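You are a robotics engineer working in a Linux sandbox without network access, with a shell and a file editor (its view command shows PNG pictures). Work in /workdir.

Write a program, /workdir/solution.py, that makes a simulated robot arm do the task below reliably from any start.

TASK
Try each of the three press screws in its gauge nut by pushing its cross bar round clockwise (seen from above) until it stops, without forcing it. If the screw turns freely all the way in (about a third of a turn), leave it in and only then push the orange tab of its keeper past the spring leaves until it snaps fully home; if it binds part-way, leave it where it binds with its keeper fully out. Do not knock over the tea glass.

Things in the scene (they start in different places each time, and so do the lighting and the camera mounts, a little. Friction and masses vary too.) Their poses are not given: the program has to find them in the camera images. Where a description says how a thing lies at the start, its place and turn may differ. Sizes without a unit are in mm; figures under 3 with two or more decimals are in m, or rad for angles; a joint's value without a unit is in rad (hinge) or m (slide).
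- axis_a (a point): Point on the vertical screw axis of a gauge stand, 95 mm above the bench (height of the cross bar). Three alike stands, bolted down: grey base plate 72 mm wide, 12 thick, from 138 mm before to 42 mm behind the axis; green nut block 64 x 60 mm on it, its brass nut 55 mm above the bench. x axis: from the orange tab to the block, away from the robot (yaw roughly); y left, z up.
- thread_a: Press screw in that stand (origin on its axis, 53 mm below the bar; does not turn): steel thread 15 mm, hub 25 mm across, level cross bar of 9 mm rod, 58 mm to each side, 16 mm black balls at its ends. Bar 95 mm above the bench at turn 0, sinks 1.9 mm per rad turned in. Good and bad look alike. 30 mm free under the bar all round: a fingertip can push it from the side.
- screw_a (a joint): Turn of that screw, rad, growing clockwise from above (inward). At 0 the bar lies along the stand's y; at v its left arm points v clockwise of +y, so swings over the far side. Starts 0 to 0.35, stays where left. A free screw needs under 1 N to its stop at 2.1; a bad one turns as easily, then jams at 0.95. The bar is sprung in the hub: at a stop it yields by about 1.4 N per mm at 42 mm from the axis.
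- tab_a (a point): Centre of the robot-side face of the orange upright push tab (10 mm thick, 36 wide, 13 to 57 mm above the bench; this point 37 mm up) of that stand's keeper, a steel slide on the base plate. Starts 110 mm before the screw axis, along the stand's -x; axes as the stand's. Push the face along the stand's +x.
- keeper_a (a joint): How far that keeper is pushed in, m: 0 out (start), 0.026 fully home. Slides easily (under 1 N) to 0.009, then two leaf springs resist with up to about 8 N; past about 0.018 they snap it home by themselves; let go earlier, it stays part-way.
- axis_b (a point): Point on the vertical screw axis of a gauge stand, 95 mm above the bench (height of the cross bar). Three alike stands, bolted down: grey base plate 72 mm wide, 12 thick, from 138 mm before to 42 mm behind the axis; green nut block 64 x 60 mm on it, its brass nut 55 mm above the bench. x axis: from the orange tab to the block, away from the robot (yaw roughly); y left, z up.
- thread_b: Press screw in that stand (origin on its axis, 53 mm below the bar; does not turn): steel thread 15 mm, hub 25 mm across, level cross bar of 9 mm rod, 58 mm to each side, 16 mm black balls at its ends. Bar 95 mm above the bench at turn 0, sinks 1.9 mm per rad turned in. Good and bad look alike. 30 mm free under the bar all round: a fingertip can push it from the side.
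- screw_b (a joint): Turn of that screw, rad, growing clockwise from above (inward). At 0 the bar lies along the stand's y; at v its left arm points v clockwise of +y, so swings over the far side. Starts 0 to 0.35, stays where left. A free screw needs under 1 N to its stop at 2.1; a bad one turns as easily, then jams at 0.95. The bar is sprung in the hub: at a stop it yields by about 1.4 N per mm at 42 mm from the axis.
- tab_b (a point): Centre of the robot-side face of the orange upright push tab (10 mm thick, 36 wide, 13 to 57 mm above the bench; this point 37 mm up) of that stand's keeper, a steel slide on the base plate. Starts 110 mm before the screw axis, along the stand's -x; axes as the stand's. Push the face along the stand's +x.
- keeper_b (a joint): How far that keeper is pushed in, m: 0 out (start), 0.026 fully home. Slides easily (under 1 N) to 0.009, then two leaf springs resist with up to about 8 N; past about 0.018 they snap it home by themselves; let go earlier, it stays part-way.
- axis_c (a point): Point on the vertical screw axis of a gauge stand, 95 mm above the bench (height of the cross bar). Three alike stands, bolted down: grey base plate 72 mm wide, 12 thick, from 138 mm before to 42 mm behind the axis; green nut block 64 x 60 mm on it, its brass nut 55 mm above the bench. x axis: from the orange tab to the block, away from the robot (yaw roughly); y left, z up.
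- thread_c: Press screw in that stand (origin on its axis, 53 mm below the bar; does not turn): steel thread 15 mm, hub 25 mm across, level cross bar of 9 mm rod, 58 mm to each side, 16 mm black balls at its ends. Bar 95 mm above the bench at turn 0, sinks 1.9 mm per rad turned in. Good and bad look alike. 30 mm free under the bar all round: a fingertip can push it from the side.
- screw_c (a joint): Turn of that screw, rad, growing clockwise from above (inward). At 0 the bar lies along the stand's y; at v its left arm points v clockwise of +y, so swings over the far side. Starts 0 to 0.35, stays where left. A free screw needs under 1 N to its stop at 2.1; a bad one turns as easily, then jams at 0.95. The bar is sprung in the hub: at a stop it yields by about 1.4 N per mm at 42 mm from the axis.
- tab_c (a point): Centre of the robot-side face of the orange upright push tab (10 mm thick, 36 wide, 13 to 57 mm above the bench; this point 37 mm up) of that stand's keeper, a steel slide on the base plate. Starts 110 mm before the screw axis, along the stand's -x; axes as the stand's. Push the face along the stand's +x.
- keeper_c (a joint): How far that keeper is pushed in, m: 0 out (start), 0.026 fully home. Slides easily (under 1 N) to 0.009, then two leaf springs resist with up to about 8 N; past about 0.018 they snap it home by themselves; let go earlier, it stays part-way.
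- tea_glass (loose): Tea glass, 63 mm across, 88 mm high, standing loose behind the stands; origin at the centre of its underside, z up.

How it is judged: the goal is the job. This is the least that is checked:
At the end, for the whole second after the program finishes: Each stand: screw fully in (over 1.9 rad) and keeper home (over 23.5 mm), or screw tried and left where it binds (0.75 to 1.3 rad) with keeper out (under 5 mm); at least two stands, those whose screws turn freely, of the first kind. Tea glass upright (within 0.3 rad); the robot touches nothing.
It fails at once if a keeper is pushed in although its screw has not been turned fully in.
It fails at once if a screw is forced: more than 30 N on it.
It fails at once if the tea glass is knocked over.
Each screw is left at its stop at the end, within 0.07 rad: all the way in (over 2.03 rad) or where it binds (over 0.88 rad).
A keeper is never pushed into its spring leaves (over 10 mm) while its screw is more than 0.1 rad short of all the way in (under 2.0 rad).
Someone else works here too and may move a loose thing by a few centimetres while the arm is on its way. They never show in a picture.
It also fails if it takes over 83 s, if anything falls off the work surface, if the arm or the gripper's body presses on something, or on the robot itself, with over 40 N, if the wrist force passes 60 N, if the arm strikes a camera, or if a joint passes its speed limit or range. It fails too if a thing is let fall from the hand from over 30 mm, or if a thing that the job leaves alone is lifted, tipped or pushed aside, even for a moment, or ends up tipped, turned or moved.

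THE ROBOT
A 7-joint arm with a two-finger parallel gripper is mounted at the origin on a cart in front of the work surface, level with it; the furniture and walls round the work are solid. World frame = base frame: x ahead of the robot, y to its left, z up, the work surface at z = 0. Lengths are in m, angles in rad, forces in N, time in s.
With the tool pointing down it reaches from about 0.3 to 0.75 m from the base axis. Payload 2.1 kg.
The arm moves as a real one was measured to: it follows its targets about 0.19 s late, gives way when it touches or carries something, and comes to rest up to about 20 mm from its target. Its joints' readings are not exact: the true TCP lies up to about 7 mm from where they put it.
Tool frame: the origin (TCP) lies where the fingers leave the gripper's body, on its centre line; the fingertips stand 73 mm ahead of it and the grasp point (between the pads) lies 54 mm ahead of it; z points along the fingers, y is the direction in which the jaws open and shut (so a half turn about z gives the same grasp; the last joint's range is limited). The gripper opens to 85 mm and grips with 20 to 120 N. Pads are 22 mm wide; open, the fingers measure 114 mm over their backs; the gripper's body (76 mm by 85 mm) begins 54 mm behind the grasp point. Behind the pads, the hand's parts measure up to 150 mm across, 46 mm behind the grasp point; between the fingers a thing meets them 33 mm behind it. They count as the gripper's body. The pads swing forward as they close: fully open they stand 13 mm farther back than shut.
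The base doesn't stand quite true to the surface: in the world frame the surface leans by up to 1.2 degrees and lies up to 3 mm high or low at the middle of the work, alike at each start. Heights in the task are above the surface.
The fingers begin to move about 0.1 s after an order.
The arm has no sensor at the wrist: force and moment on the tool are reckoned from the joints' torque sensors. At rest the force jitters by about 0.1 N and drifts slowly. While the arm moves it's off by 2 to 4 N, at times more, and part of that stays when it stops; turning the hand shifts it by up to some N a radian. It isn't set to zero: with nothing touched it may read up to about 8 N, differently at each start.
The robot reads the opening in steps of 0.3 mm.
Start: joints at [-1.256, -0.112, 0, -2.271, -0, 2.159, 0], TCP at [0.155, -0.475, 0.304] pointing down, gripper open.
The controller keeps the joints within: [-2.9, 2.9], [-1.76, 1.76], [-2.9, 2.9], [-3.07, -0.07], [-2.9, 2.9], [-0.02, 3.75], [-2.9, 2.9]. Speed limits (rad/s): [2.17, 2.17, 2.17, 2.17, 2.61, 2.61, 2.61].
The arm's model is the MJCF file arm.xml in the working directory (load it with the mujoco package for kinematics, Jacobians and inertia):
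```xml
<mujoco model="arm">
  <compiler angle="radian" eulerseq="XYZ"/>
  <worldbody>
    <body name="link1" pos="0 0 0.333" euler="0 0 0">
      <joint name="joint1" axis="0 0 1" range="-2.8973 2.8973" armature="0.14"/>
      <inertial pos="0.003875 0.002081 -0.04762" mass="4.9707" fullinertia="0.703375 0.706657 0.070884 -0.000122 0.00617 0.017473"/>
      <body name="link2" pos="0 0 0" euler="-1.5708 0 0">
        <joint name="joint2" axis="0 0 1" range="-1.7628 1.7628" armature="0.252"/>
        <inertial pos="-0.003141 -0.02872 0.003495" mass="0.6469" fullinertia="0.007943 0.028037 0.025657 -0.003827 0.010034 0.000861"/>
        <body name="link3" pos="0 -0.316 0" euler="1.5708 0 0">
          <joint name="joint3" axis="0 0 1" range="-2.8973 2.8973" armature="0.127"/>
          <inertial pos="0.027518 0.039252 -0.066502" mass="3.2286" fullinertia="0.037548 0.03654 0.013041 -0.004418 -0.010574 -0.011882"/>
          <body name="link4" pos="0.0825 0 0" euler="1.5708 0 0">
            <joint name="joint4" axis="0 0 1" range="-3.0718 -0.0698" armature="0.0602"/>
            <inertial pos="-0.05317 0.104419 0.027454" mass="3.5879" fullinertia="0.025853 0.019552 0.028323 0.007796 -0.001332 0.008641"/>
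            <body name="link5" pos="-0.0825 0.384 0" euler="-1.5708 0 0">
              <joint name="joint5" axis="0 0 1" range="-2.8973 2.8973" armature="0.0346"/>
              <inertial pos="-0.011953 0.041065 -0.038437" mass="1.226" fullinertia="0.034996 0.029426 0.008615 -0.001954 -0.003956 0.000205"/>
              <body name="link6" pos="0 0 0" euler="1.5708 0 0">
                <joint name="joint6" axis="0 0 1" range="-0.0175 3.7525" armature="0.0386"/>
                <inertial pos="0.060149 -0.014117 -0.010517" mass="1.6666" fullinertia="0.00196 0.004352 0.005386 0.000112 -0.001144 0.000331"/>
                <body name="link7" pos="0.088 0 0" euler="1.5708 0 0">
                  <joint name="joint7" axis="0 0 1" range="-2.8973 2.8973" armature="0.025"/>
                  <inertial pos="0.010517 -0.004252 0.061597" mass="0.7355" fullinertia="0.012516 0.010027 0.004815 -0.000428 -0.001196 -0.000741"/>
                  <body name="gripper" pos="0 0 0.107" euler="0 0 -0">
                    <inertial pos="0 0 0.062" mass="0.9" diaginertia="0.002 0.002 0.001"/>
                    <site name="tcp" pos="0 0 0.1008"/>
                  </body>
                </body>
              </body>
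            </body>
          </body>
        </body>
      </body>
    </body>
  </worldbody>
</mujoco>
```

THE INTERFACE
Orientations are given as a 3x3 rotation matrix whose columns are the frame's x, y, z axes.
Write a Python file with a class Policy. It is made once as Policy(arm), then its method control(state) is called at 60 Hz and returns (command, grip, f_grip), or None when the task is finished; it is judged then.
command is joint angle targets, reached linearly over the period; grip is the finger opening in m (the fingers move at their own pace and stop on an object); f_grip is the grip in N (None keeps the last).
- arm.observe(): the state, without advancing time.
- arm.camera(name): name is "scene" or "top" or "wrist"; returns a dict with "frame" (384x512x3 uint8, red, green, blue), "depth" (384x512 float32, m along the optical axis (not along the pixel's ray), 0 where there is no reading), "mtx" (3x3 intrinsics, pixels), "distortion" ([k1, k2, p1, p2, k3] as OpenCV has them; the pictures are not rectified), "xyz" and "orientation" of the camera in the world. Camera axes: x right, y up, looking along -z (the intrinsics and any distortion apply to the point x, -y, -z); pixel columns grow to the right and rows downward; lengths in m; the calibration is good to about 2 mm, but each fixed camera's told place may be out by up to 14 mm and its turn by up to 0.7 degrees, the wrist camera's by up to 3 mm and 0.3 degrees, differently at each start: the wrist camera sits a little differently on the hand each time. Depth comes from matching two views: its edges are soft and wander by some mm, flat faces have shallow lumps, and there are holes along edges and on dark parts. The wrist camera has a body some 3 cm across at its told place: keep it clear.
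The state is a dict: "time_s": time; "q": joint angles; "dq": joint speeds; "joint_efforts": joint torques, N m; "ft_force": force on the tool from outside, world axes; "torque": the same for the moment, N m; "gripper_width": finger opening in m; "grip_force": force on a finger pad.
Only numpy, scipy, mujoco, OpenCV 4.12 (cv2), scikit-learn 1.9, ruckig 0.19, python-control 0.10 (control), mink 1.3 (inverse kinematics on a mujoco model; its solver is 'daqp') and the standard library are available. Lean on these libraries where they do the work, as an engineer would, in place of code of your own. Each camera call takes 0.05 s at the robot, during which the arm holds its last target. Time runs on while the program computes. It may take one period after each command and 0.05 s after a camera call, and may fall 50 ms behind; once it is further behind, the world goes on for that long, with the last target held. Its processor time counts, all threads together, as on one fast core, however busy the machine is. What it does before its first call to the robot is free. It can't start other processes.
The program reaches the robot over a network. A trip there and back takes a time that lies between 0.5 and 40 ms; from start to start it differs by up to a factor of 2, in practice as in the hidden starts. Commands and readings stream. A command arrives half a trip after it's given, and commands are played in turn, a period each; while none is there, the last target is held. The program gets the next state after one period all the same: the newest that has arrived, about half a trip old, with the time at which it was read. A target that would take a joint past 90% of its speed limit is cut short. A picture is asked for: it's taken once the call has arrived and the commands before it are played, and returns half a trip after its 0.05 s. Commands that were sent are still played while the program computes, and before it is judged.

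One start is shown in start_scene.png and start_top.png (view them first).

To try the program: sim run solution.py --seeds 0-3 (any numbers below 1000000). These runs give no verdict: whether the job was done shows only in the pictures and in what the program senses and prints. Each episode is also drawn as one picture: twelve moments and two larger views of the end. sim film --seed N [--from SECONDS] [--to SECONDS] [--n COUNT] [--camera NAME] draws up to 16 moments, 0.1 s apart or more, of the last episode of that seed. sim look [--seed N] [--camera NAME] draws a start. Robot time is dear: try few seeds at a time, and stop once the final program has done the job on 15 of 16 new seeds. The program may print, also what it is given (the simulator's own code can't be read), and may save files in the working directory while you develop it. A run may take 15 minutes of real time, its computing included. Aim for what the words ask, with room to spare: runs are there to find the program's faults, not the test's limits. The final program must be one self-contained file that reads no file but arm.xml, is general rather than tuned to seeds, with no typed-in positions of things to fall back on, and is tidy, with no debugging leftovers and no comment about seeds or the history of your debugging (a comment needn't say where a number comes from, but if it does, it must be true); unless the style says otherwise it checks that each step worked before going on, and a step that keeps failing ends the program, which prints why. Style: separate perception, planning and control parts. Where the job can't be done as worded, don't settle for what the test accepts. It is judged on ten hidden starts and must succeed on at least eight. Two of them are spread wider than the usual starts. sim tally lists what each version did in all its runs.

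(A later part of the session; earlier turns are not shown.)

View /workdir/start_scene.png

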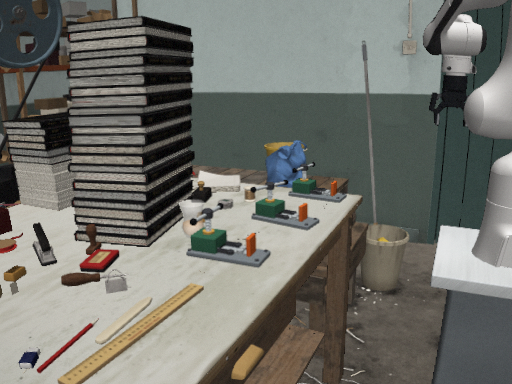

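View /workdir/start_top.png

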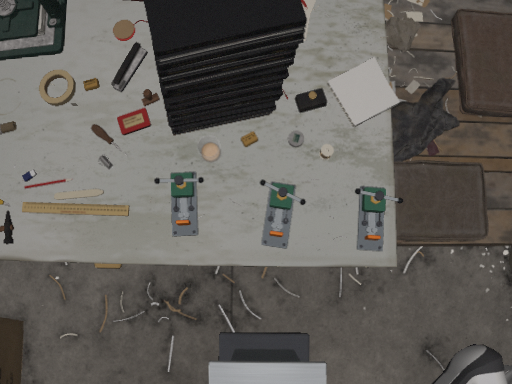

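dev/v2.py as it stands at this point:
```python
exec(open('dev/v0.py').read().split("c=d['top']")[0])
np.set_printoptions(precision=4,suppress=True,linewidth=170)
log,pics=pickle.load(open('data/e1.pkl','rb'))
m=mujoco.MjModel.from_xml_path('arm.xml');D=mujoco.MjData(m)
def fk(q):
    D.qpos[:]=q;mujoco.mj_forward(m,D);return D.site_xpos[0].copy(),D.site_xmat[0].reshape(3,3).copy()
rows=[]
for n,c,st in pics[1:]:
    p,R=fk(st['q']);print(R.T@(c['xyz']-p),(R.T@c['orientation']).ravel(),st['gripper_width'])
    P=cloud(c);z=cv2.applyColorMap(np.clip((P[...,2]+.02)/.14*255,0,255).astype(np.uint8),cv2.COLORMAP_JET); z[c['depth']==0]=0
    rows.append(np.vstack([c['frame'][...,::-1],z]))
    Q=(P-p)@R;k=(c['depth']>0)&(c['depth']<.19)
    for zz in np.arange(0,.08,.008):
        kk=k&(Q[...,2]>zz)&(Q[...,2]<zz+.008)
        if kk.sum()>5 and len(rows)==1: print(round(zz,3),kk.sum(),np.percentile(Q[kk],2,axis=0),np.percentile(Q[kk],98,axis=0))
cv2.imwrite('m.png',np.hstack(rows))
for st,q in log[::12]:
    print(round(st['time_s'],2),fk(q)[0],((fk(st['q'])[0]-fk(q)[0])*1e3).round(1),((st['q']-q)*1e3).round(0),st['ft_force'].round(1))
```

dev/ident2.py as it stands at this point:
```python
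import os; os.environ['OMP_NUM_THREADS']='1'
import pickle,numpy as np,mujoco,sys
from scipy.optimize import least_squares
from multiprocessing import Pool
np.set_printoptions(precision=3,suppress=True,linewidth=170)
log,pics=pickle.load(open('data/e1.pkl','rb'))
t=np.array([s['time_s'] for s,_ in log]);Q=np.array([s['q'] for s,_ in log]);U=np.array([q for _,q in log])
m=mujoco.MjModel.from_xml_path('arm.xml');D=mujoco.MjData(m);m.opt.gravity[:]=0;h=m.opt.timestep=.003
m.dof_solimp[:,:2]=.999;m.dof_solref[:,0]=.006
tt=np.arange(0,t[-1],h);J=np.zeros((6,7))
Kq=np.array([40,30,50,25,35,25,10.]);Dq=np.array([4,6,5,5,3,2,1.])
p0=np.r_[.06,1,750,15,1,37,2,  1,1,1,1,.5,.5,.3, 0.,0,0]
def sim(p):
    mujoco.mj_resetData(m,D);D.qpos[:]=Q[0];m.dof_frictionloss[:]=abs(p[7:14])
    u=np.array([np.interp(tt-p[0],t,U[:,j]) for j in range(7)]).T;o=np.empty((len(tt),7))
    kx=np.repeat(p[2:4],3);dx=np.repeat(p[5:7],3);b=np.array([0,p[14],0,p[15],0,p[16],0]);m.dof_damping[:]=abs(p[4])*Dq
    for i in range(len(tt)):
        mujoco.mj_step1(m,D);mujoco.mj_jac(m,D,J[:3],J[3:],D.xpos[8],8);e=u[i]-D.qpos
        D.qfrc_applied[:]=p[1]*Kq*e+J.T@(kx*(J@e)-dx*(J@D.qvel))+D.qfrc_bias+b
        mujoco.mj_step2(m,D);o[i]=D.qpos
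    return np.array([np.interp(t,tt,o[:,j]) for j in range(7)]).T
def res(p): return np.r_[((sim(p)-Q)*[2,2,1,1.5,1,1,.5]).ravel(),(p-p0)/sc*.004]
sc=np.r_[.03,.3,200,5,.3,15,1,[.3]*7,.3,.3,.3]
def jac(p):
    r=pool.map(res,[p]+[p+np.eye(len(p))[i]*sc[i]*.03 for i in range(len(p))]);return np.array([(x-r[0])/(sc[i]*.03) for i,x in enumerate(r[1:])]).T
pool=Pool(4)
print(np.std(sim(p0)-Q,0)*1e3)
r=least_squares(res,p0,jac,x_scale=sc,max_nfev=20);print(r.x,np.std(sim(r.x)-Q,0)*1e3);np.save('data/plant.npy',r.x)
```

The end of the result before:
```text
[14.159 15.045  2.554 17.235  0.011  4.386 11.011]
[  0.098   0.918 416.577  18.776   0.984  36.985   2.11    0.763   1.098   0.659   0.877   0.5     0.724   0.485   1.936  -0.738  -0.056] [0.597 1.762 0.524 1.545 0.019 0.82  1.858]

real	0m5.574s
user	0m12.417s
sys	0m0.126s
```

```bash
cd /workdir; time (for s in $(seq 10 57); do sim look --seed $s --camera top; done > looks.txt); python -c "
import cv2,numpy as np
im=[cv2.imread(l.split()[-1])[90:270,110:430] for l in open('looks.txt')]
im=[cv2.putText(a.copy(),str(10+i),(3,175),0,.5,(0,0,255)) for i,a in enumerate(im)]
cv2.imwrite('m.png',np.vstack([np.hstack(im[i:i+6]) for i in range(0,48,6)]))"; sim tally
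```

View /workdir/m.png

```text
version 1, dev/dump.py: 1 runs, on seeds 5; peak wrist force 0 N, highest fall 0 mm, largest shift of a thing to be left alone 0 mm
version 2, dev/exp1.py: 1 runs, on seeds 6; peak wrist force 2 N, highest fall 0 mm, largest shift of a thing to be left alone 0 mm
The program as it stands hasn't run.

real	1m52.565s
user	0m1.133s
sys	0m0.260s
```

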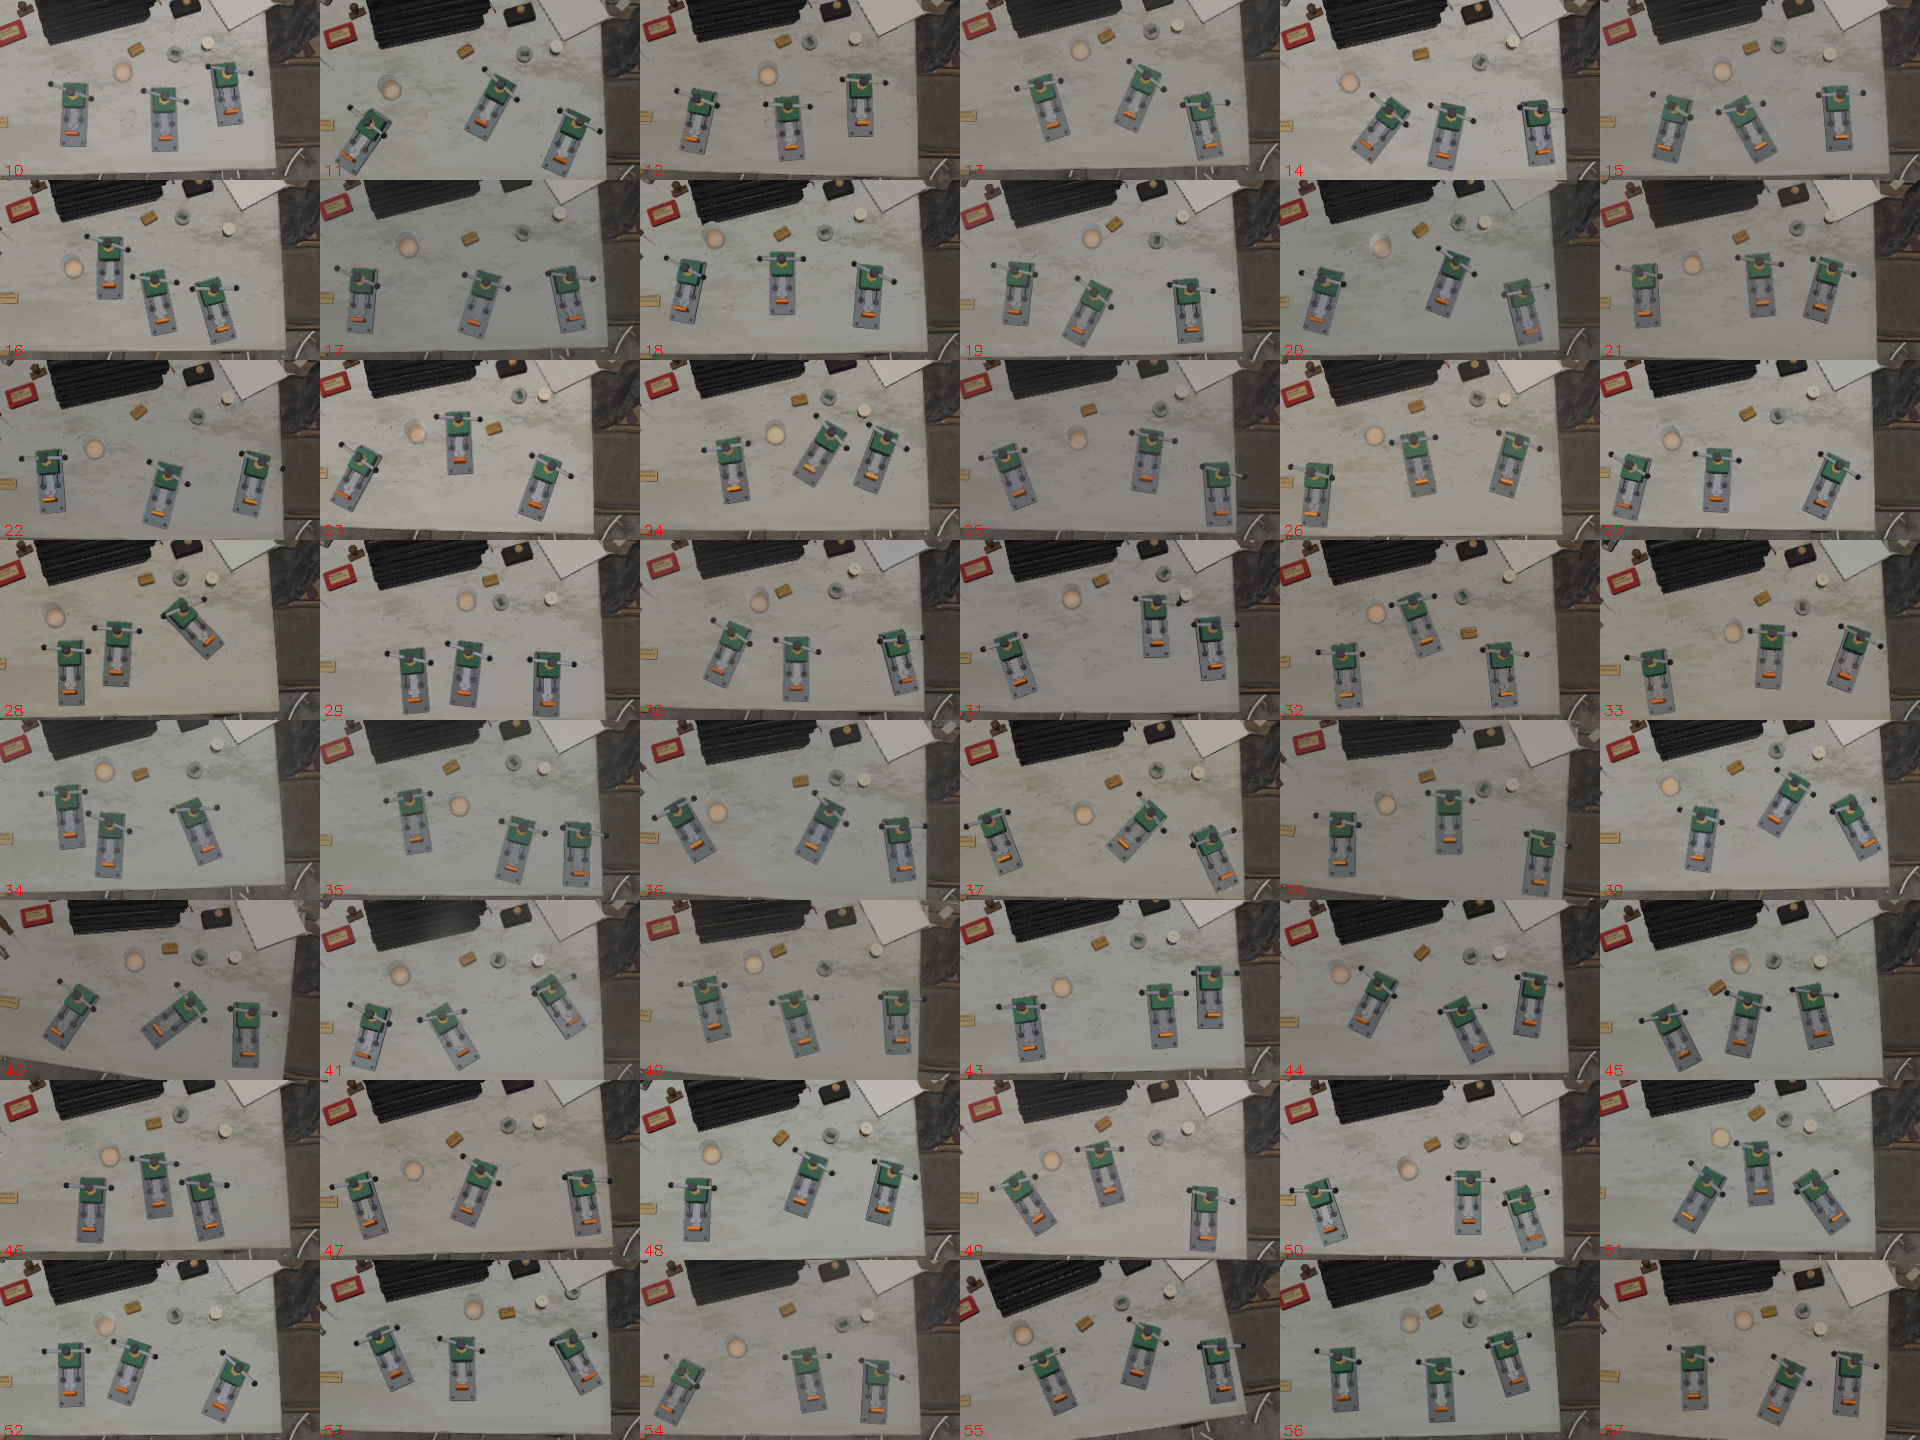

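```bash
cd /workdir; cat > solution.py <<'E'
"""Try three press screws in their gauge nuts and lock those that go all the way in.

The top camera finds the stands; the wrist camera measures each one before and after
every action. The shut fingers push each cross bar round until its stop is felt. Once
all screws are tried, the keepers of those seen to be fully in are pushed home.

Parts: perception, planning, control, and the task sequence (Policy). Units: m, rad, N, s.
"""
from collections import deque
from dataclasses import dataclass
from typing import Callable

import cv2
import mink
import mujoco
import numpy as np
from ruckig import InputParameter, Ruckig, Trajectory
from scipy.optimize import least_squares, linear_sum_assignment
from scipy.spatial import cKDTree
from scipy.spatial.transform import Rotation
from sklearn.cluster import DBSCAN
from sklearn.linear_model import RANSACRegressor

cv2.setNumThreads(1)

PERIOD = 1 / 60
UP = np.array([0.0, 0.0, 1.0])

# A stand. Its frame: origin on the bench under the screw, x from the tab to the block, z up.
STAND_COUNT = 3
MIN_FREE_SCREWS = 2
BAR_HEIGHT, BAR_SINK, BAR_ARM = 0.095, 0.0019, 0.058
ROD_RADIUS, BALL_RADIUS, HUB_RADIUS, HUB_RISE = 0.0045, 0.008, 0.0125, 0.0105
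TURN_BINDS, TURN_IN, TURN_TOLERANCE = 0.95, 2.1, 0.06
TAB_FACE, TAB_THICKNESS, TAB_TOP = -0.110, 0.010, 0.057
KEEPER_HOME, KEEPER_TOLERANCE = 0.026, 0.002

# The shut hand, in the tool frame.
FINGERTIP = np.array([0.0, 0.0, 0.073])
FINGER_HALF_WIDTH = 0.011


class StepFailed(Exception):
    """A step did not have the effect it should have had."""


class Blocked(StepFailed):
    """Something stands in the way of a step."""


def unit(vector):
    return vector / np.linalg.norm(vector)


@dataclass
class Pose:
    """Position and orientation of a frame in the world."""
    p: np.ndarray
    R: np.ndarray

    def to_world(self, points):
        return np.asarray(points) @ self.R.T + self.p

    def to_local(self, points):
        return (np.asarray(points) - self.p) @ self.R

    def shifted(self, offset):
        return Pose(self.p + offset, self.R)


def upright_frame(origin, forward, normal=UP):
    y = unit(np.cross(normal, forward))
    return Pose(origin, np.column_stack([np.cross(y, normal), y, normal]))


def left_arm(turn):
    """Direction of the bar's left arm in the stand's frame."""
    return np.array([np.sin(turn), np.cos(turn), 0.0])


def bar_centre(turn):
    return (BAR_HEIGHT - BAR_SINK * turn) * UP


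# ------------------------------------------------------------------------------ perception

@dataclass
class Sighting:
    """A stand as measured by the wrist camera."""
    frame: Pose
    turn: float
    keeper: float
    surroundings: np.ndarray  # world points on the things round it

    @property
    def screw_in(self):
        return self.turn > TURN_IN - TURN_TOLERANCE

    @property
    def screw_at_bind(self):
        return abs(self.turn - TURN_BINDS) < TURN_TOLERANCE

    @property
    def keeper_home(self):
        return self.keeper > KEEPER_HOME - KEEPER_TOLERANCE


def coloured_cloud(picture, nearest=0.0):
    """World points, their HSV colours and whether they lie clear of depth edges.

    Whatever is closer to the camera than `nearest` is cut out, with its soft outline.
    """
    depth = picture["depth"]
    close = ((depth > 0) & (depth < nearest)).astype(np.uint8)
    rows, cols = np.nonzero((depth > 0) & (cv2.dilate(close, np.ones((7, 7))) == 0))
    if len(rows) < 1000:
        raise StepFailed("the camera gives no depth")
    pixels = np.column_stack([cols, rows]).astype(np.float32)[:, None]
    xy = cv2.undistortPoints(pixels, picture["mtx"], picture["distortion"])[:, 0]
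    rays = np.column_stack([xy[:, 0], -xy[:, 1], -np.ones(len(xy))])
    camera = Pose(picture["xyz"], picture["orientation"])
    hsv = cv2.cvtColor(picture["frame"], cv2.COLOR_RGB2HSV)
    smooth = cv2.morphologyEx(depth, cv2.MORPH_GRADIENT, np.ones((3, 3))) < 0.05 * depth
    return camera.to_world(rays * depth[rows, cols, None]), hsv[rows, cols], smooth[rows, cols]


def is_green(hsv):
    return (hsv[:, 0] > 55) & (hsv[:, 0] < 92) & (hsv[:, 1] > 65) & (hsv[:, 2] > 30)


def is_orange(hsv):
    return (hsv[:, 0] > 4) & (hsv[:, 0] < 22) & (hsv[:, 1] > 130) & (hsv[:, 2] > 70)


def between(values, low, high):
    return (values > low) & (values < high)


def thin_out(points, cell):
    """One point per occupied cell of a grid."""
    keys = np.floor(points / cell).astype(np.int64) @ np.array([1 << 40, 1 << 20, 1])
    return points[np.unique(keys, return_index=True)[1]]


def patch_centres(points, gap, min_points, length_range):
    """Centres of the clusters of points whose outline, from above, has a fitting length."""
    if len(points) < min_points:
        return []
    labels = DBSCAN(eps=gap, min_samples=5).fit_predict(points[:, :2])
    centres = []
    for label in range(labels.max() + 1):
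        patch = points[labels == label, :2].astype(np.float32)
        centre, size, _ = cv2.minAreaRect(patch)
        if len(patch) >= min_points and between(max(size), *length_range):
            centres.append(np.array([*centre, 0.0]))
    return centres


def survey(picture):
    """From the top camera: rough frames of the stands, right to left, and points on tall things."""
    points, hsv, smooth = coloured_cloud(picture)
    in_reach = between(np.linalg.norm(points[:, :2], axis=1), 0.25, 0.95) & (points[:, 0] > 0.25)
    low = in_reach & between(points[:, 2], 0.005, 0.09)
    blocks = patch_centres(points[low & is_green(hsv)], 0.018, 100, (0.05, 0.10))
    tabs = patch_centres(points[low & is_orange(hsv) & (hsv[:, 0] < 17)], 0.008, 12, (0.022, 0.055))
    frames = []
    if blocks and tabs:
        spans = np.array(blocks)[:, None] - np.array(tabs)[None]
        misfit = np.abs(np.linalg.norm(spans, axis=2) + TAB_FACE + TAB_THICKNESS / 2)
        misfit = np.minimum(misfit + (spans[..., 0] < 0), 0.03)
        frames = [upright_frame(blocks[i], spans[i, j])
                  for i, j in zip(*linear_sum_assignment(misfit)) if misfit[i, j] < 0.02]
    if len(frames) != STAND_COUNT:
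        raise StepFailed(f"the top camera shows {len(frames)} stands, not {STAND_COUNT}")
    tall = points[smooth & (points[:, 0] > 0.45) & between(points[:, 2], 0.15, 0.8)]
    return sorted(frames, key=lambda frame: frame.p[1]), thin_out(tall, 0.02)


def fit_bench(points, guess):
    """The guessed stand frame, set down on the bench surface seen round it."""
    local = guess.to_local(points[::23])
    local = local[(np.abs(local[:, 2]) < 0.035) & (np.linalg.norm(local, axis=1) < 0.2)]
    if len(local) < 500:
        raise StepFailed("the bench is not in view")
    plane = RANSACRegressor(residual_threshold=0.002, max_trials=30, random_state=0)
    plane = plane.fit(local[:, :2], local[:, 2]).estimator_
    normal = guess.R @ unit(np.array([*-plane.coef_, 1.0]))
    return upright_frame(guess.to_world(plane.intercept_ * UP), guess.R[:, 0], normal)


def bar_distance(points, turn):
    """Signed distance from the surface of rod, balls and hub, of points given about their centre."""
    along = np.abs(points @ left_arm(turn))
    off = np.hypot(points @ left_arm(turn + np.pi / 2), points[:, 2])
    rod = np.hypot(np.maximum(along - BAR_ARM, 0), off) - ROD_RADIUS
    balls = np.hypot(along - BAR_ARM, off) - BALL_RADIUS
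    hub = np.maximum(np.hypot(points[:, 0], points[:, 1]) - HUB_RADIUS, np.abs(points[:, 2]) - HUB_RISE)
    return np.minimum.reduce([rod, balls, hub])


def fit_bar(local):
    """Centre and direction (modulo a half turn) of the cross bar near the origin."""
    high = local[between(local[:, 2], 0.091, 0.112) & (np.hypot(local[:, 0], local[:, 1]) < 0.12)]
    high = thin_out(high, 0.0012)
    central = high[np.hypot(high[:, 0], high[:, 1]) < 0.05, :2]
    if len(central) < 100:
        raise StepFailed("the screw is not in view")
    crowding = cKDTree(central).query_ball_point(central[::4], HUB_RADIUS, return_length=True)
    centre = np.array([*central[::4][crowding.argmax()], BAR_HEIGHT - 0.002])
    high = high[np.linalg.norm(high - centre, axis=1) < BAR_ARM + 1.5 * BALL_RADIUS]
    turn = max(np.arange(0, np.pi, 0.06),
               key=lambda t: np.sum(np.abs(bar_distance(high - centre, t)) < 0.003))
    fit = least_squares(lambda x: bar_distance(high - x[:3], x[3]), [*centre, turn],
                        loss="soft_l1", f_scale=0.001, x_scale=[1, 1, 1, 25], max_nfev=25)
    on_bar = high[np.abs(fit.fun) < 0.002] - fit.x[:3]
    if len(on_bar) < 0.6 * len(high) or np.sum(np.linalg.norm(on_bar, axis=1) > 0.03) < 80:
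        raise StepFailed("what is seen does not fit a cross bar")
    return fit.x[:3], fit.x[3]


def find_tab(local, hsv):
    """Centre of the top of the orange tab that belongs to the screw at the origin."""
    top = local[is_orange(hsv) & between(local[:, 2], TAB_TOP - 0.005, TAB_TOP + 0.006)
                & between(local[:, 0], -0.125, -0.06) & (np.abs(local[:, 1]) < 0.05)]
    tabs = patch_centres(thin_out(top, 0.0006), 0.003, 100, (0.031, 0.041))
    if not tabs:
        raise StepFailed("the tab is not fully in view")
    return min(tabs, key=lambda tab: abs(tab[1]))


def measure_stand(picture, guess):
    """From the wrist camera: pose, screw turn and keeper travel of the stand near `guess`."""
    points, hsv, smooth = coloured_cloud(picture, nearest=0.19)
    bench = fit_bench(points, guess)
    local = bench.to_local(points)
    raised = local[:, 2] > 0.03
    local, points, hsv, smooth = local[raised], points[raised], hsv[raised], smooth[raised]
    centre, direction = fit_bar(local)
    foot = centre * [1, 1, 0]
    tab = find_tab(local - foot, hsv)
    frame = upright_frame(bench.to_world(foot), bench.R @ -tab, bench.R[:, 2])
    # The bar looks the same after a half turn: take the reading nearest the screw's range.
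    unused = (np.pi - TURN_IN) / 2
    turn = (direction + np.arctan2(-tab[1], -tab[0]) + unused) % np.pi - unused
    keeper = -np.linalg.norm(tab) - TAB_THICKNESS / 2 - TAB_FACE

    local = frame.to_local(points)
    own_screw = bar_distance(local - bar_centre(turn), turn) < 0.008
    own_body = (between(local[:, 0], TAB_FACE - 0.01, 0.04) & (np.abs(local[:, 1]) < 0.038)
                & (local[:, 2] < BAR_HEIGHT - 0.01))
    return Sighting(frame, turn, keeper, thin_out(points[smooth & ~own_screw & ~own_body], 0.004))


# -------------------------------------------------------------------------------- planning

LEAN = 0.17  # the fingers slant away from the robot, which keeps the wrist back from the work
VIEW_POINT = np.array([0.012, 0.008, 0.2])  # the hub in the tool frame, for a wrist picture
BAR_CONTACT = FINGERTIP - [0, 0, 0.019]  # the point of the tool that is level with the bar
TAB_CONTACT = FINGERTIP + [FINGER_HALF_WIDTH, 0, 0]
TAB_CONTACT_HEIGHT = 0.037
HOVER_HEIGHT = 0.125  # of the fingertips: clear of hubs, bars and the glass
GOOD_CLEARANCE = 0.008

# Boxes round the shut hand in the tool frame, as (centre, half size).
HAND_BOXES = np.array([
    [[0, 0, 0.057], [0.011, 0.0145, 0.016]],  # fingertips
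    [[0, 0, 0.029], [0.015, 0.033, 0.012]],  # fingers
    [[0, 0, 0.008], [0.019, 0.046, 0.009]],  # links
    [[0, 0, -0.03], [0.019, 0.068, 0.029]],  # knuckles
    [[0, 0, -0.05], [0.038, 0.043, 0.05]],  # body
    [[-0.085, 0.008, -0.07], [0.02, 0.02, 0.02]],  # camera
    [[0, 0, -0.22], [0.05, 0.05, 0.12]],  # wrist
])


@dataclass
class Stroke:
    """A push: come down from `hover` to path(0), then go along the path until it is resisted."""
    hover: Pose
    path: Callable[[float], Pose]  # of the distance gone
    length: float

    def heading(self, distance):
        return unit(self.path(distance + 0.001).p - self.path(distance).p)

    def samples(self):
        return ([self.hover, blend(self.hover, self.path(0), 0.5)]
                + [self.path(s) for s in np.linspace(0, self.length, 12)])


def blend(start, end, share):
    turn = Rotation.from_matrix(end.R @ start.R.T).as_rotvec()
    return Pose(start.p + share * (end.p - start.p), Rotation.from_rotvec(share * turn).as_matrix() @ start.R)


def hand_attitude(frame, lean_towards):
    """Fingers down and slanting, the camera on the tab's side of the hand."""
    lean = Rotation.from_rotvec(LEAN * unit(np.cross(lean_towards, frame.R[:, 2])))
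    return lean.as_matrix() @ frame.R @ np.diag([1.0, -1.0, -1.0])


def place_tool(attitude, tool_point, world_point):
    return Pose(world_point - attitude @ tool_point, attitude)


def lifted(pose, frame):
    """The pose drawn back along the fingers to the hover height."""
    rise = HOVER_HEIGHT - frame.to_local(pose.to_world(FINGERTIP))[2]
    return pose.shifted(-max(rise, 0.0) * pose.R[:, 2])


def viewing_pose(frame, extra_distance=0.0):
    return place_tool(hand_attitude(frame, frame.p), VIEW_POINT + extra_distance * UP,
                      frame.to_world(bar_centre(0)))


def hand_clearance(poses, obstacles):
    """Least distance between hand and obstacle points; two stray points are disregarded."""
    if len(obstacles) < 3:
        return np.inf
    nearest = np.full(len(obstacles), np.inf)
    for pose in poses:
        outside = np.abs(pose.to_local(obstacles)[:, None] - HAND_BOXES[:, 0]) - HAND_BOXES[:, 1]
        nearest = np.minimum(nearest, np.linalg.norm(np.maximum(outside, 0), axis=2).min(axis=1))
    return np.partition(nearest, 2)[2]


def clearest(strokes, sighting, tall_things):
    """The first stroke with good clearance, or else the one with the most."""
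    obstacles = np.vstack([sighting.surroundings, tall_things])
    obstacles = obstacles[np.linalg.norm((obstacles - sighting.frame.p)[:, :2], axis=1) < 0.22]
    best, best_clearance = None, 0.001
    for stroke in strokes:
        clearance = hand_clearance(stroke.samples(), obstacles)
        if clearance >= GOOD_CLEARANCE:
            return stroke
        if clearance > best_clearance:
            best, best_clearance = stroke, clearance
    if best is None:
        raise Blocked("there is no room for the hand")
    return best


def check_bar_can_swing(sighting):
    balls = [bar_centre(turn) + side * BAR_ARM * left_arm(turn)
             for turn in np.linspace(sighting.turn, TURN_IN, 40) for side in (1, -1)]
    distances, _ = cKDTree(sighting.frame.to_world(balls)).query(sighting.surroundings)
    if np.sum(distances < 0.6 * BALL_RADIUS) >= 3:
        raise Blocked("the cross bar would strike something")


def turning_stroke(sighting, arm_angle, radius):
    """An arc from behind one arm of the bar to a little past the screw's inner stop."""
    frame = sighting.frame
    attitude = hand_attitude(frame, frame.p)
    first = sighting.turn - np.arcsin(0.033 / radius)

    def path(distance):
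        turn = first + distance / radius
        point = bar_centre(turn + 0.5) + radius * left_arm(turn + arm_angle)
        return place_tool(attitude, BAR_CONTACT, frame.to_world(point))

    return Stroke(lifted(path(0), frame), path, (TURN_IN + 0.1 - first) * radius)


def plan_turn(sighting, tall_things):
    """Prefer the right arm: it swings over the near side, away from the things behind."""
    check_bar_can_swing(sighting)
    strokes = (turning_stroke(sighting, arm_angle, radius)
               for arm_angle in (np.pi, 0.0) for radius in (0.040, 0.037))
    return clearest(strokes, sighting, tall_things)


def keeper_stroke(sighting, sideways):
    """A straight line from before the tab to a little past its home."""
    frame = sighting.frame
    attitude = hand_attitude(frame, frame.R[:, 0])
    first = TAB_FACE + sighting.keeper - 0.013

    def path(distance):
        return place_tool(attitude, TAB_CONTACT, frame.to_world([first + distance, sideways, TAB_CONTACT_HEIGHT]))

    return Stroke(lifted(path(0), frame), path, TAB_FACE + KEEPER_HOME + 0.008 - first)


def plan_keeper(sighting, tall_things):
    strokes = (keeper_stroke(sighting, sideways) for sideways in (0.0, 0.008, -0.008))
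    return clearest(strokes, sighting, tall_things)


# --------------------------------------------------------------------------------- control

class Servo:
    """Turns tool poses into joint targets that the soft, lagging arm follows closely.

    Feedforward through a model of the arm's own impedance (fitted to its free motion)
    makes up for damping, inertia and friction; feedback on the joints takes out the rest.
    """
    JOINT_STIFFNESS = np.diag([37.0, 28, 46, 23, 32, 23, 9])
    JOINT_DAMPING = np.diag([4.0, 6, 5, 5, 3, 2, 1])
    HAND_STIFFNESS = np.diag([420.0] * 3 + [19.0] * 3)
    HAND_DAMPING = np.diag([37.0] * 3 + [2.0] * 3)
    FRICTION = np.array([0.7, 1.0, 0.6, 0.8, 0.45, 0.6, 0.4])
    DELAY_STEPS = 6
    P_GAIN, I_GAIN, TRIM_LIMIT = 0.4, 2.5, 0.1

    def __init__(self):
        self.model = mujoco.MjModel.from_xml_path("arm.xml")
        self.reference = mink.Configuration(self.model)
        self.measured = mink.Configuration(self.model)
        self.tool_task = mink.FrameTask("tcp", "site", position_cost=1.0, orientation_cost=0.3)
        self.elbow_task = mink.PostureTask(self.model, cost=np.array([0, 0, 0.02, 0, 0, 0, 0]))
        self.elbow_task.set_target(np.zeros(7))
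        self.limits = [mink.ConfigurationLimit(self.model, min_distance_from_limits=0.1)]
        self.trim = np.zeros(7)
        self.history = deque(maxlen=self.DELAY_STEPS + 1)

    def restart(self, q):
        """Let the reference start afresh from where the arm is."""
        self.reference.update(q)
        self.history.extend([np.array(q)] * self.history.maxlen)

    def tool_pose(self, q):
        self.measured.update(q)
        tool = self.measured.get_transform_frame_to_world("tcp", "site")
        return Pose(tool.translation(), tool.rotation().as_matrix())

    def command(self, pose, q):
        self.history.append(self._solve_ik(pose))
        error = self.history[0] - q
        self.trim = np.clip(self.trim + self.I_GAIN * PERIOD * error, -self.TRIM_LIMIT, self.TRIM_LIMIT)
        target = self.history[-1] + self._feedforward() + self.P_GAIN * error + self.trim
        return np.clip(target, self.model.jnt_range[:, 0] + 0.03, self.model.jnt_range[:, 1] - 0.03)

    def _solve_ik(self, pose):
        self.tool_task.set_target(mink.SE3.from_rotation_and_translation(mink.SO3.from_matrix(pose.R), pose.p))
        for _ in range(2):
            step = mink.solve_ik(self.reference, [self.tool_task, self.elbow_task], 1.0, "daqp",
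                                 damping=1e-3, limits=self.limits)
            self.reference.integrate_inplace(step, 1.0)
        return self.reference.q.copy()

    def _feedforward(self):
        model, data = self.model, self.reference.data
        speed = (self.history[-1] - self.history[-2]) / PERIOD
        acceleration = (self.history[-1] - 2 * self.history[-2] + self.history[-3]) / PERIOD ** 2
        jacobian, inertial = np.zeros((6, 7)), np.zeros(7)
        mujoco.mj_forward(model, data)
        mujoco.mj_jacBody(model, data, jacobian[:3], jacobian[3:], model.body("gripper").id)
        mujoco.mj_mulM(model, data, inertial, np.clip(acceleration, -5, 5))
        stiffness = self.JOINT_STIFFNESS + jacobian.T @ self.HAND_STIFFNESS @ jacobian
        damping = self.JOINT_DAMPING + jacobian.T @ self.HAND_DAMPING @ jacobian
        return np.linalg.solve(stiffness, inertial + damping @ speed + self.FRICTION * np.tanh(speed / 0.01))


def timed_distances(length, speed, acceleration):
    """Distance gone at each period of a smooth rest-to-rest move."""
    move, trajectory = InputParameter(1), Trajectory(1)
    move.target_position = [length]
    move.max_velocity, move.max_acceleration, move.max_jerk = [speed], [acceleration], [6 * acceleration]
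    Ruckig(1).calculate(move, trajectory)
    times = np.arange(PERIOD, trajectory.duration + PERIOD, PERIOD)
    return [trajectory.at_time(min(t, trajectory.duration))[0][0] for t in times]


class Motion:
    """Moves of the hand. Each is a generator that yields one joint target per period."""
    TRAVEL_SPEED, APPROACH_SPEED, PUSH_SPEED = 0.35, 0.08, 0.022
    COLLISION_FORCE = 10.0
    JAM_FORCE = 16.0

    def __init__(self):
        self.servo = Servo()
        self.forces = deque(maxlen=15)
        self.q = self.goal = self.target = None

    def sense(self, state):
        self.q = np.array(state["q"])
        self.forces.append(np.array(state["ft_force"]))
        if self.goal is None:
            self._restart()

    def pose(self):
        return self.servo.tool_pose(self.q)

    def force(self, samples=6):
        return np.mean(list(self.forces)[-samples:], axis=0)

    def move(self, goal, speed=TRAVEL_SPEED, guarded=False):
        start, unloaded = self.goal, self.force(15)
        angle = Rotation.from_matrix(goal.R @ start.R.T).magnitude()
        length = max(np.linalg.norm(goal.p - start.p), 0.3 * angle, 1e-4)
        for distance in timed_distances(length, speed, min(3 * speed, 0.8)):
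            if guarded and np.linalg.norm(self.force() - unloaded) > self.COLLISION_FORCE:
                self._restart()
                raise StepFailed("the hand met something on its way down")
            yield self._track(blend(start, goal, distance / length))

    def settle(self, tolerance):
        """Wait until the fingertips have stayed at their goal for a moment."""
        good = 0
        for _ in range(round(2.0 / PERIOD)):
            yield self._track(self.goal)
            error = np.linalg.norm(self.pose().to_world(FINGERTIP) - self.goal.to_world(FINGERTIP))
            good = good + 1 if error < tolerance else 0
            if good > Servo.DELAY_STEPS + 2:
                return
        raise StepFailed(f"the hand stays {1000 * error:.0f} mm from its goal")

    def approach(self, stroke):
        yield from self.move(stroke.hover)
        yield from self.settle(0.003)
        yield from self.move(stroke.path(0), self.APPROACH_SPEED, guarded=True)
        yield from self.settle(0.004)

    def push(self, stroke, stop_force):
        """Follow the stroke until it is resisted by `stop_force` or ends, then back off.

        Returns the resistance: the difference of the force at rest with and without load.
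        """
        unloaded, free_trim = self.force(15), self.servo.trim.copy()
        gone = 0.0
        for gone in timed_distances(stroke.length, self.PUSH_SPEED, 0.15):
            yield self._track(stroke.path(gone))
            load = self.force() - unloaded
            if -load @ stroke.heading(gone) > stop_force or np.linalg.norm(load) > self.JAM_FORCE:
                break
        for _ in range(round(0.35 / PERIOD)):
            yield self.target
        loaded = self.force()

        # The arm has given way under the load: back off from where it really is.
        self.servo.trim = free_trim
        self._restart()
        reached = min(np.linspace(0, gone, 60), key=lambda s: np.linalg.norm(stroke.path(s).p - self.goal.p))
        yield from self.move(stroke.path(max(reached - 0.014, 0.0)), self.APPROACH_SPEED)
        yield from self.settle(0.004)
        return (self.force() - loaded) @ stroke.heading(reached)

    def _restart(self):
        self.servo.restart(self.q)
        self.goal = self.pose()

    def _track(self, pose):
        self.goal, self.target = pose, self.servo.command(pose, self.q)
        return self.target


# ------------------------------------------------------------------------------------ task

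@dataclass(eq=False)
class Stand:
    name: str
    frame: Pose
    sighting: Sighting | None = None
    postponed: bool = False


class Policy:
    ATTEMPTS = 3
    GRIP_FORCE = 40.0
    SCREW_STOP_FORCE, SCREW_STOP_CONFIRMED = 6.0, 4.0
    KEEPER_STOP_FORCE = 13.0

    def __init__(self, arm):
        self.arm = arm
        self.motion = Motion()
        self.tall_things = None
        self.at = None  # the stand that the hand is over
        self.fresh = False  # whether nothing has been done since that stand was measured
        self.steps = self.run()

    def control(self, state):
        self.motion.sense(state)
        target = next(self.steps, None)
        return None if target is None else (target, 0.0, self.GRIP_FORCE)

    def run(self):
        try:
            stands = yield from self.retry("finding the stands", self.find_stands)
            yield from self.for_each(stands, "turning the screw", self.try_screw)
            if sum(stand.sighting.screw_in for stand in stands) < MIN_FREE_SCREWS:
                bound = [stand for stand in reversed(stands) if not stand.sighting.screw_in]
                yield from self.for_each(bound, "trying the screw again", self.try_screw)
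            free = [stand for stand in reversed(stands) if stand.sighting.screw_in]
            yield from self.for_each(free, "pushing the keeper", self.push_keeper)
            print(f"Done: {len(free)} screws in and locked, {len(stands) - len(free)} left where they bind.")
        except StepFailed as failure:
            print(f"Stopped: {failure}")

    def retry(self, what, step, *arguments):
        for _ in range(self.ATTEMPTS):
            try:
                return (yield from step(*arguments))
            except StepFailed as failure:
                print(f"{what}: {failure}")
                reason, self.fresh = failure, False
                yield from self.withdraw()
        raise type(reason)(f"{what} failed {self.ATTEMPTS} times: {reason}")

    def for_each(self, stands, what, step):
        """Do a step at each stand; one that is blocked gets a second chance after the others."""
        queue = deque(stands)
        while queue:
            stand = queue.popleft()
            try:
                yield from self.retry(f"{stand.name} stand, {what}", step, stand)
            except Blocked:
                if stand.postponed or not queue:
                    raise
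                stand.postponed = True
                queue.append(stand)

    def find_stands(self):
        yield from self.motion.settle(0.01)
        frames, self.tall_things = survey(self.arm.camera("top"))
        return [Stand(name, frame) for name, frame in zip(("right", "middle", "left"), frames)]

    def withdraw(self):
        if self.at is not None:
            yield from self.motion.move(lifted(self.motion.goal, self.at.frame), 0.2)

    def look(self, stand):
        if self.at is stand and self.fresh:
            return stand.sighting
        # A stand known only from the top camera is viewed from farther off, for a wider field.
        extra_distance = 0.03 if stand.sighting is None else 0.0
        self.at = stand
        yield from self.motion.move(viewing_pose(stand.frame, extra_distance))
        yield from self.motion.settle(0.005)
        stand.sighting = measure_stand(self.arm.camera("wrist"), stand.frame)
        stand.frame, self.fresh = stand.sighting.frame, True
        return stand.sighting

    def perform(self, stroke, stop_force):
        self.fresh = False
        yield from self.motion.approach(stroke)
        resistance = yield from self.motion.push(stroke, stop_force)
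        yield from self.withdraw()
        return resistance

    def try_screw(self, stand):
        before = yield from self.look(stand)
        resistance = yield from self.perform(plan_turn(before, self.tall_things), self.SCREW_STOP_FORCE)
        after = yield from self.look(stand)
        outcome = f"turned from {before.turn:.2f} to {after.turn:.2f} rad, resisting with {resistance:.1f} N"
        if resistance < self.SCREW_STOP_CONFIRMED or not (after.screw_in or after.screw_at_bind):
            raise StepFailed(f"not at a stop: {outcome}")
        print(f"{stand.name} screw {'is fully in' if after.screw_in else 'binds'}: {outcome}")

    def push_keeper(self, stand):
        before = yield from self.look(stand)
        if not before.screw_in:
            yield from self.try_screw(stand)
            before = stand.sighting
            if not before.screw_in:
                raise StepFailed("the screw is no longer fully in")
        yield from self.perform(plan_keeper(before, self.tall_things), self.KEEPER_STOP_FORCE)
        after = yield from self.look(stand)
        if not (after.keeper_home and after.screw_in):
            raise StepFailed(f"keeper at {1000 * after.keeper:.1f} mm, screw at {after.turn:.2f} rad")
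        print(f"{stand.name} keeper is home: pushed in {1000 * after.keeper:.1f} mm")
E
cat > dev/off.py <<'E'
import sys,pickle,time,glob;sys.path.insert(0,'.')
from solution import *
np.set_printoptions(precision=4,suppress=True,linewidth=170)
log,pics=pickle.load(open('data/e1.pkl','rb'))
print([f.p for f in survey(pickle.load(open(glob.glob('data/d0*')[0],'rb'))['top'])[0]])
t=time.process_time();fr,tall=survey(pics[0][1]);print(time.process_time()-t,len(tall))
S=[]
for f,(n,c,st) in zip(fr,pics[1:]):
    t=time.process_time();s=measure_stand(c,f);t1=time.process_time();S.append(s)
    print(f.p,f.R[:,0],s.frame.p,s.frame.R[:,0],s.turn,s.keeper,len(s.surroundings),t1-t)
    a=plan_turn(s,tall);b=plan_keeper(s,tall);print(time.process_time()-t1,[hand_clearance(x.samples(),np.vstack([s.surroundings,tall])) for x in (a,b)])
# local plant
p=np.load('data/plant.npy')
def trial(delay,fs,**kw):
    for k,v in kw.items(): setattr(Servo,k,v)
    m=mujoco.MjModel.from_xml_path('arm.xml');D=mujoco.MjData(m);m.opt.gravity[:]=0;h=m.opt.timestep=1/360
    m.dof_solimp[:,:2]=.999;m.dof_solref[:,0]=.006;m.dof_frictionloss[:]=p[7:14]*fs;m.dof_damping[:]=[4,6,5,5,3,2,1.]
    D.qpos[:]=log[0][0]['q'];J=np.zeros((6,7));Kq=np.array([40,30,50,25,35,25,10.])*p[1];kx=np.repeat(p[2:4],3);dx=np.repeat(p[5:7],3);b=np.array([0,p[14],0,p[15],0,p[16],0])
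    M=Motion();ph=['']
    def seq():
        for s in S:
            for st in (plan_turn(s,tall),plan_keeper(s,tall)):
                ph[0]='travel';yield from M.move(viewing_pose(s.frame));yield from M.settle(.005)
                yield from M.move(st.hover);yield from M.settle(.003)
                ph[0]='down';yield from M.move(st.path(0),.08);yield from M.settle(.004)
                ph[0]='push'
                for d in timed_distances(st.length,.022,.15): yield M._track(st.path(d))
                ph[0]='up';yield from M.move(lifted(M.goal,s.frame),.2)
    g=seq();U=[D.qpos.copy()]*(int(delay/h)+1);G=[];E={};vm=0
    while 1:
        M.sense(dict(q=D.qpos.copy(),ft_force=np.zeros(3)));u=next(g,None)
        if u is None:break
        G.append(M.goal.to_world(FINGERTIP));x=M.pose().to_world(FINGERTIP);E.setdefault(ph[0],[]).append(min(np.linalg.norm(x-y) for y in G[-20:]));u0=U[-1]
        for i in range(6):
            U.append(u0+(u-u0)*(i+1)/6);mujoco.mj_step1(m,D);mujoco.mj_jac(m,D,J[:3],J[3:],D.xpos[8],8);e=U[-1-int(delay/h)]-D.qpos
            D.qfrc_applied[:]=Kq*e+J.T@(kx*(J@e)-dx*(J@D.qvel))+D.qfrc_bias+b;mujoco.mj_step2(m,D);vm=max(vm,abs(D.qvel).max())
    print(delay,fs,kw,round(D.time,1),round(vm,2),{k:(round(np.mean(v)*1e3,1),round(max(v)*1e3,1)) for k,v in E.items()})
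np.set_printoptions(legacy='1.25')
for P_,I_ in((.4,2.5),(0.2,1.5),(.6,1.5),(.8,3)):
    for d,fs in((.085,1),(.07,.7),(.125,1.3),(.125,.7)):
        try: trial(d,fs,P_GAIN=P_,I_GAIN=I_)
        except StepFailed as e: print(d,fs,P_,I_,e)
E
python dev/off.py
```

```text
[array([ 0.637 , -0.2124,  0.    ]), array([ 0.6733, -0.0203,  0.    ]), array([0.6719, 0.1912, 0.    ])]
0.1430704570000001 507
[ 0.6263 -0.3069  0.    ] [ 0.9986 -0.0537  0.    ] [ 0.6289 -0.31   -0.0001] [ 0.9969 -0.0767  0.0197] 0.29022458206146307 7.04966907515564e-05 11 0.20467591499999993
0.0017903820000000348 [np.float64(0.29278900401711544), np.float64(0.3644399630047126)]
[0.669  0.0271 0.    ] [ 0.8741  0.4857 -0.    ] [0.677  0.0249 0.0052] [0.8751 0.4833 0.0239] 0.011675244506054727 0.00021385270006193946 1525 0.22368315000000005
0.06198988000000005 [np.float64(0.04427842322002564), np.float64(0.0567035414657628)]
[0.5695 0.1153 0.    ] [ 0.9908 -0.1353  0.    ] [0.5808 0.1131 0.0048] [ 0.989  -0.1452  0.0293] 0.2781785012470084 0.00013594013695221452 632 0.20641942899999988
0.030927745000000062 [np.float64(0.029378370366977397), np.float64(0.12328397851598268)]
0.085 1 {'P_GAIN': 0.4, 'I_GAIN': 2.5} 54.3 1.9 {'travel': (1.1, 4.6), 'down': (0.7, 1.7), 'push': (0.5, 2.1), 'up': (0.8, 2.0)}
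0.07 0.7 {'P_GAIN': 0.4, 'I_GAIN': 2.5} 54.9 1.85 {'travel': (1.6, 4.5), 'down': (0.9, 2.9), 'push': (0.4, 1.4), 'up': (1.0, 2.1)}
0.125 1.3 {'P_GAIN': 0.4, 'I_GAIN': 2.5} 61.7 2.08 {'travel': (5.0, 11.4), 'down': (2.5, 8.8), 'push': (1.0, 3.8), 'up': (2.1, 7.1)}
0.125 0.7 {'P_GAIN': 0.4, 'I_GAIN': 2.5} 57.6 2.06 {'travel': (3.7, 10.4), 'down': (1.5, 3.3), 'push': (0.8, 3.5), 'up': (1.8, 7.2)}
0.085 1 {'P_GAIN': 0.2, 'I_GAIN': 1.5} 54.3 1.91 {'travel': (1.2, 5.3), 'down': (0.7, 1.5), 'push': (0.5, 2.2), 'up': (0.8, 2.1)}
0.07 0.7 {'P_GAIN': 0.2, 'I_GAIN': 1.5} 54.3 1.87 {'travel': (1.7, 5.1), 'down': (1.2, 2.8), 'push': (0.6, 2.0), 'up': (1.2, 2.4)}
0.125 1.3 {'P_GAIN': 0.2, 'I_GAIN': 1.5} 68.5 2.02 {'travel': (5.0, 12.6), 'down': (2.3, 7.2), 'push': (1.3, 6.1), 'up': (2.4, 4.7)}
0.125 0.7 {'P_GAIN': 0.2, 'I_GAIN': 1.5} 60.3 2.0 {'travel': (3.6, 11.0), 'down': (1.8, 3.2), 'push': (0.8, 3.0), 'up': (1.5, 5.3)}
0.085 1 {'P_GAIN': 0.6, 'I_GAIN': 1.5} 54.3 1.9 {'travel': (1.0, 4.5), 'down': (0.6, 1.6), 'push': (0.5, 1.9), 'up': (0.8, 2.0)}
0.07 0.7 {'P_GAIN': 0.6, 'I_GAIN': 1.5} 54.3 1.86 {'travel': (1.5, 4.3), 'down': (1.0, 2.7), 'push': (0.5, 1.6), 'up': (1.0, 1.8)}
0.125 1.3 {'P_GAIN': 0.6, 'I_GAIN': 1.5} 62.6 2.04 {'travel': (3.9, 9.5), 'down': (2.0, 6.3), 'push': (1.0, 3.5), 'up': (2.2, 5.3)}
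0.125 0.7 {'P_GAIN': 0.6, 'I_GAIN': 1.5} 56.9 2.03 {'travel': (3.0, 8.6), 'down': (1.3, 3.2), 'push': (0.7, 3.1), 'up': (1.5, 5.7)}
0.085 1 {'P_GAIN': 0.8, 'I_GAIN': 3} 54.3 1.9 {'travel': (1.1, 3.9), 'down': (0.8, 2.4), 'push': (0.5, 2.0), 'up': (0.8, 2.1)}
0.07 0.7 {'P_GAIN': 0.8, 'I_GAIN': 3} 54.5 1.85 {'travel': (1.4, 3.9), 'down': (0.9, 2.7), 'push': (0.4, 1.4), 'up': (0.8, 1.7)}
0.125 1.3 {'P_GAIN': 0.8, 'I_GAIN': 3} 60.7 2.09 {'travel': (4.5, 16.0), 'down': (2.2, 7.0), 'push': (1.2, 4.3), 'up': (2.2, 9.3)}
0.125 0.7 {'P_GAIN': 0.8, 'I_GAIN': 3} 59.2 2.07 {'travel': (4.1, 12.9), 'down': (1.8, 4.5), 'push': (0.9, 3.1), 'up': (1.9, 7.9)}
```

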